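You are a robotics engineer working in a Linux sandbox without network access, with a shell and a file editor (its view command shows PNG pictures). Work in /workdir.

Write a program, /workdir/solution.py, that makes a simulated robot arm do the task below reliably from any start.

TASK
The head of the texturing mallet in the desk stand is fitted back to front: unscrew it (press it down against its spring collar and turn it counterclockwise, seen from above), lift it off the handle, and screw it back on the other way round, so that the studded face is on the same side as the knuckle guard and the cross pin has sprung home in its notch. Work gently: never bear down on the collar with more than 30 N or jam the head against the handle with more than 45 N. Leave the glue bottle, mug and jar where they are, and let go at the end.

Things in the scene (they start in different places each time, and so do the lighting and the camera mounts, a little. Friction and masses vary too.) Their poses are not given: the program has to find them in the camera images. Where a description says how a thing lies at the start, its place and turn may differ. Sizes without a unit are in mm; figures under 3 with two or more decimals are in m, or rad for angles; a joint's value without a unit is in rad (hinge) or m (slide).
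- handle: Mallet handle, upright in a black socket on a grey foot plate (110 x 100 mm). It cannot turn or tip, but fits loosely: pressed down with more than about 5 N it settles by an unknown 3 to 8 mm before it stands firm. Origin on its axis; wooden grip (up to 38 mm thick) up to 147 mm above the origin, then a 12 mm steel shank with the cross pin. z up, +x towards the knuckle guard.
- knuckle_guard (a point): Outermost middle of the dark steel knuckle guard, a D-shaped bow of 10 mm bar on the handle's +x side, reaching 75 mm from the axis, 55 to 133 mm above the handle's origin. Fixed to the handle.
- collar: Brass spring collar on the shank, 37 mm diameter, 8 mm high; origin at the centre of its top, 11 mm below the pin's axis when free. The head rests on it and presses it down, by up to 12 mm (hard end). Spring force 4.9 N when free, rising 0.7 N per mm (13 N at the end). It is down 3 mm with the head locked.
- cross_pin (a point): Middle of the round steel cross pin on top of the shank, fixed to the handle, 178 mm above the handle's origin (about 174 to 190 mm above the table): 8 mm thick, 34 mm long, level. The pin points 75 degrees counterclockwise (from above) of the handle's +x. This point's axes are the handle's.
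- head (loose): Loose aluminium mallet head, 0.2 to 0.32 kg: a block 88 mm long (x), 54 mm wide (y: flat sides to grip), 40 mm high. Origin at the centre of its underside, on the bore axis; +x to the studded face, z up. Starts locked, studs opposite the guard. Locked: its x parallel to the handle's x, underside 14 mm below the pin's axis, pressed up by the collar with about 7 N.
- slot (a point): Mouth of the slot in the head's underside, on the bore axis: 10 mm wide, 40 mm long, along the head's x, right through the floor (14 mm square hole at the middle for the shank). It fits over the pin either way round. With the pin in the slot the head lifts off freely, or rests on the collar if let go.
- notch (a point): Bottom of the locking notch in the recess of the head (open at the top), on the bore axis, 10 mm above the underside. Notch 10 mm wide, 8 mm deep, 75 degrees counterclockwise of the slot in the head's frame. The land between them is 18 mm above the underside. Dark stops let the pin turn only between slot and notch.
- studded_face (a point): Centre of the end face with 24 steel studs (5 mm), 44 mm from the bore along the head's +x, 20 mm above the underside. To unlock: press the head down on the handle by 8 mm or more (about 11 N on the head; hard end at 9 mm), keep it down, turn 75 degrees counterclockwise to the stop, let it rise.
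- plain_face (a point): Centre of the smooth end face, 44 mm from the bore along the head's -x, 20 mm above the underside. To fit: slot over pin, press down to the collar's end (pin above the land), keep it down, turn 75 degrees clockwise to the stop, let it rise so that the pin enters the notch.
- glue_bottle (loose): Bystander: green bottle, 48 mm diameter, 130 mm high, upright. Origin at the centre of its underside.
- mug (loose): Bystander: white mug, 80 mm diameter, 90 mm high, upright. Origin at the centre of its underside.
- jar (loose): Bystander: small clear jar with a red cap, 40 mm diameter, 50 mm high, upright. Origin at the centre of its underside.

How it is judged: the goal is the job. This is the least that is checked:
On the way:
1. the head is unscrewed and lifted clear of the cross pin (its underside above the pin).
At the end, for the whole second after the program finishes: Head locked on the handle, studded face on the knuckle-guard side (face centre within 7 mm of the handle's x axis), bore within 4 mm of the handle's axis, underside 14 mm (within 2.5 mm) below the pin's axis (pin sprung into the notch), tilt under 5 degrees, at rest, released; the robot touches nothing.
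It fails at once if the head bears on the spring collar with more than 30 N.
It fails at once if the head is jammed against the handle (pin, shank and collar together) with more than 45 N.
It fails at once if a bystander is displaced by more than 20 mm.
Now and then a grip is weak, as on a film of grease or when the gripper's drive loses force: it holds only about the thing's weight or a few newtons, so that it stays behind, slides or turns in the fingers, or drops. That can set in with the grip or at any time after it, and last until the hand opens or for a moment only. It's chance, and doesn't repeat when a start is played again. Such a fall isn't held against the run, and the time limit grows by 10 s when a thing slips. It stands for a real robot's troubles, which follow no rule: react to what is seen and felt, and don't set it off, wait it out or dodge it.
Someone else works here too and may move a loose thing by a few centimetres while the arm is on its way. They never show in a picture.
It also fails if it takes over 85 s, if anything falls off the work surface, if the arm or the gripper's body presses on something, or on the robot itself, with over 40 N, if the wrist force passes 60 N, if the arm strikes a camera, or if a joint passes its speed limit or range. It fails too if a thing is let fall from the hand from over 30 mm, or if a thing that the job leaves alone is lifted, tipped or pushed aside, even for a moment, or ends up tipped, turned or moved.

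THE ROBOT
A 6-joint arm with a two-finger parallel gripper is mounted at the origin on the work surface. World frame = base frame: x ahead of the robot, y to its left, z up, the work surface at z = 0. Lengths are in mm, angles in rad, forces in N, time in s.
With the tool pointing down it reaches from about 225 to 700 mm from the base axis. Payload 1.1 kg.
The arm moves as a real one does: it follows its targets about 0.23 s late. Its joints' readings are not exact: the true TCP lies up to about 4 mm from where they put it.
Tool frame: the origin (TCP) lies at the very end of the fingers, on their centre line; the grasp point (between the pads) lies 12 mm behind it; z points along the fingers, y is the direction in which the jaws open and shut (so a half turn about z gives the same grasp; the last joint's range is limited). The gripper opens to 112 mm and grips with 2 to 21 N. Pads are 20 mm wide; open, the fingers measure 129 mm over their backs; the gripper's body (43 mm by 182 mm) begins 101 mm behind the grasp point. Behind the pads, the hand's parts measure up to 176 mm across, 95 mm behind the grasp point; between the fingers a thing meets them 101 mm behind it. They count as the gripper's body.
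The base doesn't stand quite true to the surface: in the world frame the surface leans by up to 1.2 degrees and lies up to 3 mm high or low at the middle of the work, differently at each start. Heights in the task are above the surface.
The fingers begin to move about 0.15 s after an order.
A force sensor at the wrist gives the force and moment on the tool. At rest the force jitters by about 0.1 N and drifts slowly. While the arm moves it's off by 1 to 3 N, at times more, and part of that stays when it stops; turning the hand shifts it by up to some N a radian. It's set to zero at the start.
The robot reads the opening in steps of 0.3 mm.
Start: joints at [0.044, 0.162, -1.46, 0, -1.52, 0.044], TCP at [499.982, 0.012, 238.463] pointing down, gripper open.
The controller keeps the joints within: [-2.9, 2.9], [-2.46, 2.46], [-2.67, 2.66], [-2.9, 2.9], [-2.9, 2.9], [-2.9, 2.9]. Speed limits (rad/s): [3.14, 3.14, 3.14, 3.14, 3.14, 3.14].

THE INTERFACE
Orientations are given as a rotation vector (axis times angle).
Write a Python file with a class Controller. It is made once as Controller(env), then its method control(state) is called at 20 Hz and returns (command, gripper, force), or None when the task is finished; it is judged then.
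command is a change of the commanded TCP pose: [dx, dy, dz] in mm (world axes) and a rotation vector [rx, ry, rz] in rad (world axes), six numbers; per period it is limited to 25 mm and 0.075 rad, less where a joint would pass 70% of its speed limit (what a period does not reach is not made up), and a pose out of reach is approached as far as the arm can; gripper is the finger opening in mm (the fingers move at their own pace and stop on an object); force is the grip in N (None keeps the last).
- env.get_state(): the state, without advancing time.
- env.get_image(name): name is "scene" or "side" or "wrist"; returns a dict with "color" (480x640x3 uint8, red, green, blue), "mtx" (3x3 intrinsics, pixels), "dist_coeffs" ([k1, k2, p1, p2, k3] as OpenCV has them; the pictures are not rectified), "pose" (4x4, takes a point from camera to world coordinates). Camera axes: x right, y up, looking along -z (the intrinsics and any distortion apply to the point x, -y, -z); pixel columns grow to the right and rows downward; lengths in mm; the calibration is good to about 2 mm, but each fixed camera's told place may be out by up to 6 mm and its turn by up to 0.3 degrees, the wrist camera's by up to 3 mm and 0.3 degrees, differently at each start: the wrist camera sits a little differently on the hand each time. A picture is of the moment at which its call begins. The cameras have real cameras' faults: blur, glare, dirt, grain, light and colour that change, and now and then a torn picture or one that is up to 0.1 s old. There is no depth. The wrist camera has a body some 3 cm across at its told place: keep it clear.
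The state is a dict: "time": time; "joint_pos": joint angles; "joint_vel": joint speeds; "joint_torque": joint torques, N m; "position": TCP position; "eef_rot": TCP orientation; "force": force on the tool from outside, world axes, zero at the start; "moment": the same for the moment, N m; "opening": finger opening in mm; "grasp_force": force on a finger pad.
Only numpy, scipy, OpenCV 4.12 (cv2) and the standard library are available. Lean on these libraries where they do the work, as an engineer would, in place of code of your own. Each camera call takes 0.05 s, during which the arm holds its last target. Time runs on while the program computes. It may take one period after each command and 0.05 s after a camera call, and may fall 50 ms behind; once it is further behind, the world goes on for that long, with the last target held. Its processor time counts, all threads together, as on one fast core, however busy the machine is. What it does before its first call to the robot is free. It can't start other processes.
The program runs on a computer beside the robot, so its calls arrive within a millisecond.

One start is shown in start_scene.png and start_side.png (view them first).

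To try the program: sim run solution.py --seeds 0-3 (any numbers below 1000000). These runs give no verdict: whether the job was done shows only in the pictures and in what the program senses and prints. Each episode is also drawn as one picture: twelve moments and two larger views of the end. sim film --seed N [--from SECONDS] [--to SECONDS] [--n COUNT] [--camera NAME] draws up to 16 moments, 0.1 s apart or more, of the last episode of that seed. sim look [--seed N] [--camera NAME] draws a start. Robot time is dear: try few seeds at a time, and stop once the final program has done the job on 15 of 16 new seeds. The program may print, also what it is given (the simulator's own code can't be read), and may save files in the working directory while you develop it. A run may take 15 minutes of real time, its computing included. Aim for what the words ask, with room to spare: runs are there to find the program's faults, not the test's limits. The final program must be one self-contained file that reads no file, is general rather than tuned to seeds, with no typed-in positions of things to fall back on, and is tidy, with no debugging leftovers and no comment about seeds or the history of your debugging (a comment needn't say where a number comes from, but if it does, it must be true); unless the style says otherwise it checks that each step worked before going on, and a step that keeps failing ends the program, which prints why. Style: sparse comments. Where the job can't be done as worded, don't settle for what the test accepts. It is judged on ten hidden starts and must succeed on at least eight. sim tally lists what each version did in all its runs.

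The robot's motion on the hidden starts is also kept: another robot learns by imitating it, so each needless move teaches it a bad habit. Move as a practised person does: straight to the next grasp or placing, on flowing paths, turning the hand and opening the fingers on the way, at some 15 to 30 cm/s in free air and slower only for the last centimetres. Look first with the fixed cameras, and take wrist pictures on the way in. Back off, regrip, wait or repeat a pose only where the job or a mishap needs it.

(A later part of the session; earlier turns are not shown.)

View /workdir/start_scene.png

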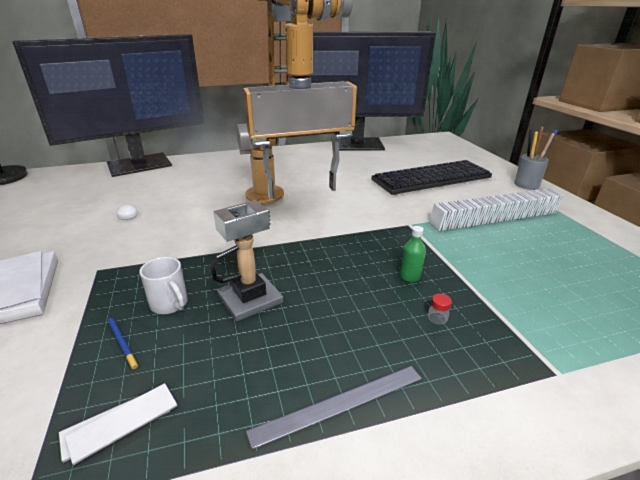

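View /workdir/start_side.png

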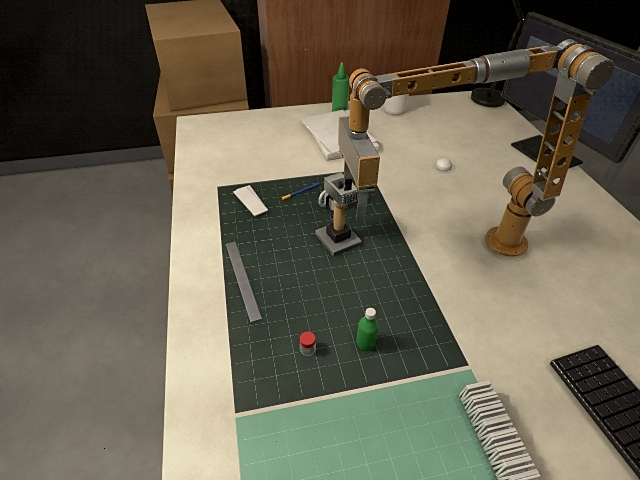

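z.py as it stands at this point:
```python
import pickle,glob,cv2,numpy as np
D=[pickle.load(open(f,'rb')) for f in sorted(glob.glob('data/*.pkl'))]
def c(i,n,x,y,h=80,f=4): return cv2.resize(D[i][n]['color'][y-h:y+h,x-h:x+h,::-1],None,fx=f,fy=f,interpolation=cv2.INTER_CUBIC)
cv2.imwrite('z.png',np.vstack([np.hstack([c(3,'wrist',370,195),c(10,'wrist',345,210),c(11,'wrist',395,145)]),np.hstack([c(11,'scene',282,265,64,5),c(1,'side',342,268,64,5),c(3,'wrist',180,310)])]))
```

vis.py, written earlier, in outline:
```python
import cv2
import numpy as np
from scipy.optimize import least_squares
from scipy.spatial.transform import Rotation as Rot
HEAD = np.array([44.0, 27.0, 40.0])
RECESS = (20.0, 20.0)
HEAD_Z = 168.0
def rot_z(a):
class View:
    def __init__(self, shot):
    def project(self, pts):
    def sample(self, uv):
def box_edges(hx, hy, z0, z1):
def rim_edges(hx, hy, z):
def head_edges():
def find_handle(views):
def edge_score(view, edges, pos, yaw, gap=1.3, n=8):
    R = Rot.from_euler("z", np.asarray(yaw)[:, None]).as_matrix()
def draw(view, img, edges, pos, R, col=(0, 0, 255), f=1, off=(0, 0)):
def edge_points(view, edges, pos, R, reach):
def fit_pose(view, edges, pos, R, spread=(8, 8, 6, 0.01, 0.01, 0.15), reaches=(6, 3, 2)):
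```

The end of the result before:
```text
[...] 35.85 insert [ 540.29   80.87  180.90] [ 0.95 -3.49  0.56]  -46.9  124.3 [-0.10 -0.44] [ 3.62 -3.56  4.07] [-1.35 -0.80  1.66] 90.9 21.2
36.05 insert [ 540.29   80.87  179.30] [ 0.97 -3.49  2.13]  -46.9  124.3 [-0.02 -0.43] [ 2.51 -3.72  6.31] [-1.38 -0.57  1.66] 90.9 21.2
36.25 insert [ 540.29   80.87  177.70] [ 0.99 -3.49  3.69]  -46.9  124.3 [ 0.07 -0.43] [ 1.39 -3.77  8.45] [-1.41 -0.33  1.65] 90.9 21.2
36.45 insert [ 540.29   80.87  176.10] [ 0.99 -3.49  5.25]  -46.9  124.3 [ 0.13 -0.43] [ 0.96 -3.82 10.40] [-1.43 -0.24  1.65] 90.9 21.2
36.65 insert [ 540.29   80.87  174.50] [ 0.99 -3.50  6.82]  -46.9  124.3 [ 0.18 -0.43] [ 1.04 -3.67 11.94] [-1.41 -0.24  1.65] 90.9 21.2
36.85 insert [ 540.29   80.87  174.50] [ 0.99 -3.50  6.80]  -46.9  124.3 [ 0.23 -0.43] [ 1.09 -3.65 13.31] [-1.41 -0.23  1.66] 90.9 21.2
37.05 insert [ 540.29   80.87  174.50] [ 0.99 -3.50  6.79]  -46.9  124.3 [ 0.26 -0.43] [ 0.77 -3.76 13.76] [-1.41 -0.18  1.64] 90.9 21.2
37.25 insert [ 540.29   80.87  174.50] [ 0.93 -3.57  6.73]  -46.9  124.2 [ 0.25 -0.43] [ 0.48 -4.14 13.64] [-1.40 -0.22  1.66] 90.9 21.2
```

```bash
cd /workdir; cat > z.py <<'E'
import pickle,glob,cv2,numpy as np
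L,I=pickle.load(open(sorted(glob.glob('log/e*'))[-1],'rb'))
ims=[cv2.resize(i[1]['color'][120:440,130:470,::-1],(640,602),interpolation=cv2.INTER_CUBIC) for i in I][:6]
cv2.imwrite('z.png',np.vstack([np.hstack(ims[:3]),np.hstack(ims[3:6])]))
D=[pickle.load(open(f,'rb')) for f in sorted(glob.glob('data/*.pkl'))]
t=[np.hstack([cv2.resize(d['wrist']['color'][260:420,x:x+160,::-1],None,fx=3,fy=3,interpolation=cv2.INTER_CUBIC) for x in (70,360)]) for d in [D[i] for i in (0,1,3,4,7,9)]]
cv2.imwrite('z2.png',np.vstack([np.hstack(t[i:i+2]) for i in (0,2,4)]))
E
python3 z.py
```

View /workdir/z.png

View /workdir/z2.png

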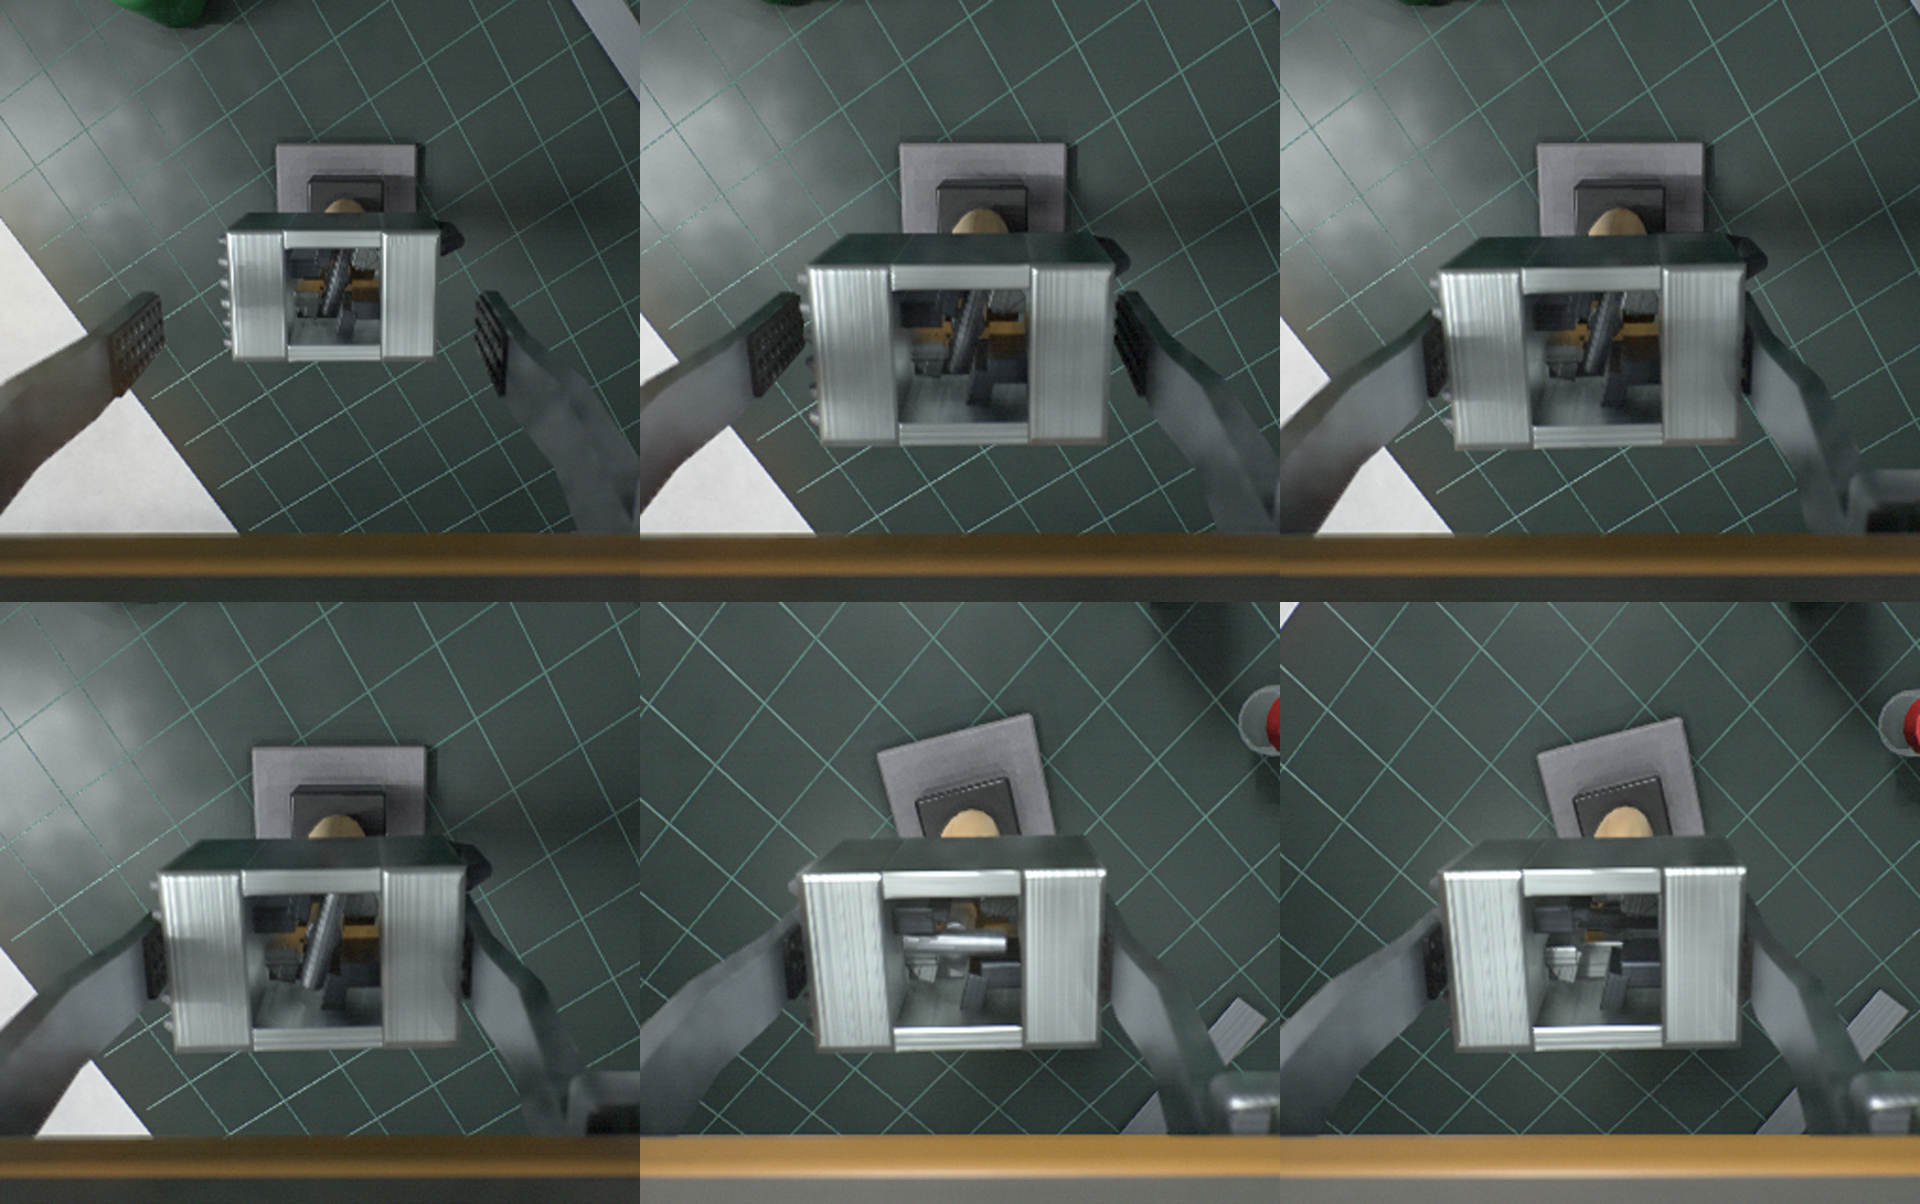

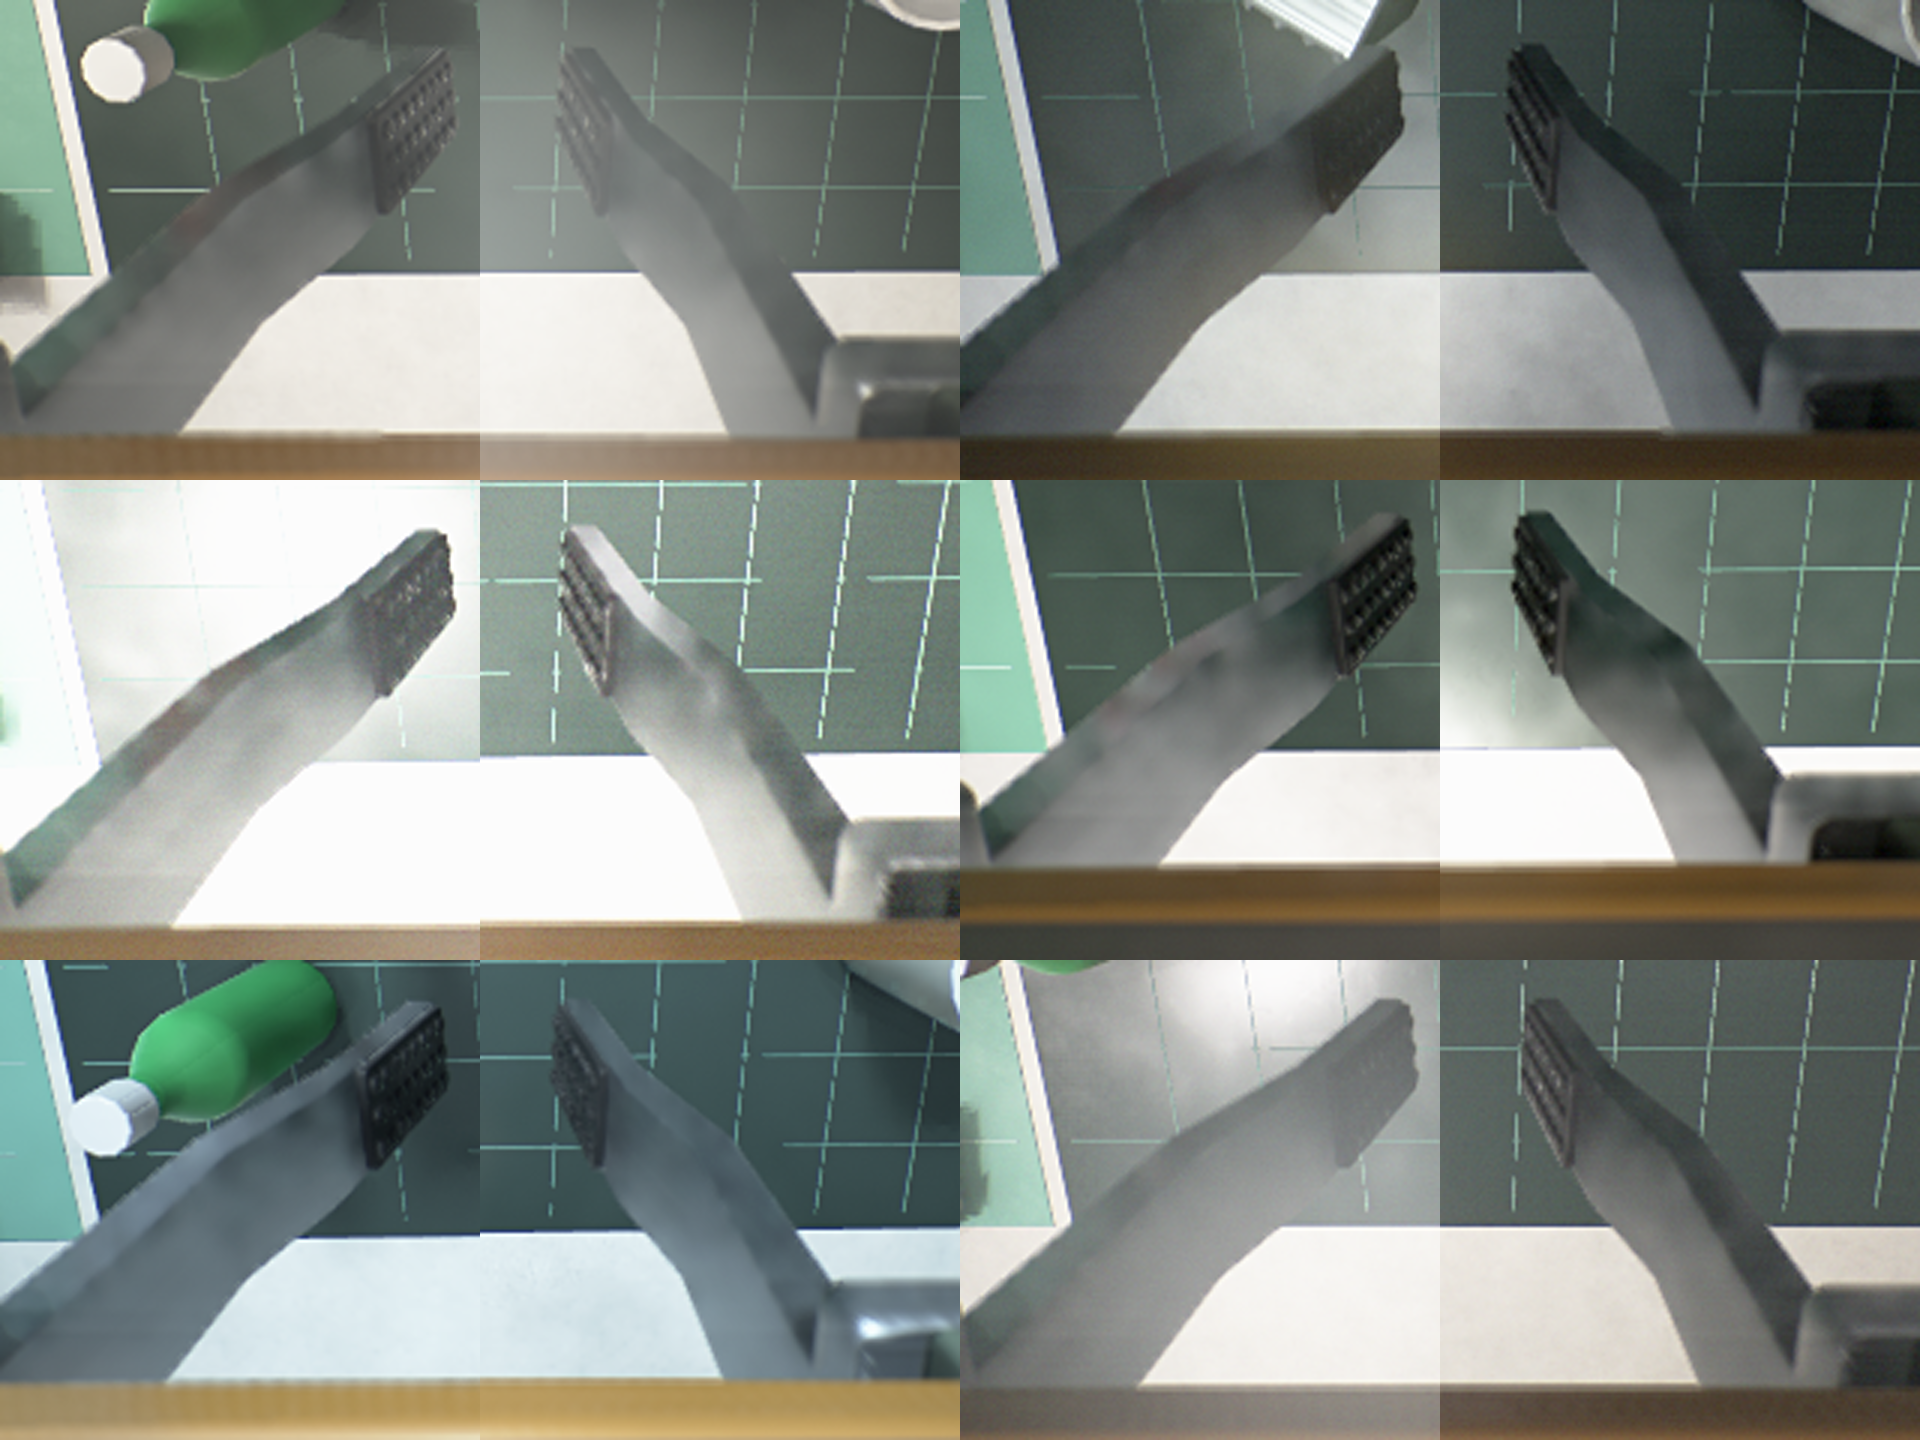

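```bash
cd /workdir; cat > t3.py <<'E'
import pickle,glob,time
from vis import *
np.set_printoptions(precision=2,suppress=True,linewidth=150)
D=[pickle.load(open(f,'rb')) for f in sorted(glob.glob('data/*.pkl'))]
def tv(d):
    s=d['state'];T=np.eye(4);T[:3,:3]=Rot.from_rotvec(s['eef_rot']).as_matrix();T[:3,3]=s['position']
    return View(dict(d['wrist'],pose=np.linalg.inv(T)@d['wrist']['pose']))
v=tv(D[3])
def bp(X,Y,x):
    u=70+X/3-.33 if X<480 else 360+(X-480)/3-.33
    w=260+(Y-480)/3-.33
    r=v.rot@np.linalg.inv(v.mtx)@[u,w,1];return v.eye+r*(x-v.eye[0])/r[0]
for n,x,P in [('Lnear outer',10,[(415,531),(350,590),(210,672),(0,850)]),('Lnear inner',10,[(445,535),(365,595),(225,690),(20,900)]),('Lfar',-10,[(456,603),(388,695),(375,695),(350,728),(262,805),(175,925)]),
 ('Rnear outer',10,[(595,528),(655,602),(745,675),(835,822)]),('Rnear inner',10,[(565,532),(612,595),(640,620),(715,690),(828,890)]),('Rfar',-10,[(560,600),(605,695),(615,695),(630,730),(692,800),(738,925)]),('body',21.5,[(300,927),(600,929)])]:
    print(n,[bp(*p,x)[1:].round(1).tolist() for p in P])
E
python3 t3.py
```

```text
Lnear outer [[-61.9, -6.2], [-60.9, -36.4], [-67.3, -64.8], [-65.5, -100.3]]
Lnear inner [[-54.4, -8.6], [-57.1, -38.5], [-61.9, -69.7], [-57.5, -106.9]]
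Lfar [[-58.3, 3.3], [-56.4, -35.8], [-58.9, -35.8], [-58.3, -46.3], [-61.8, -66.1], [-59.3, -88.0]]
Rnear outer [[62.8, -4.2], [63.6, -41.3], [68.6, -65.6], [64.9, -96.1]]
Rnear inner [[55.6, -6.7], [56.8, -38.4], [58.8, -48.1], [62.6, -69.6], [59.0, -105.6]]
Rfar [[58.2, 5.0], [57.6, -35.8], [59.5, -35.8], [58.9, -46.8], [62.9, -64.9], [59.9, -87.9]]
body [[-20.1, -122.5], [31.3, -122.6]]
```

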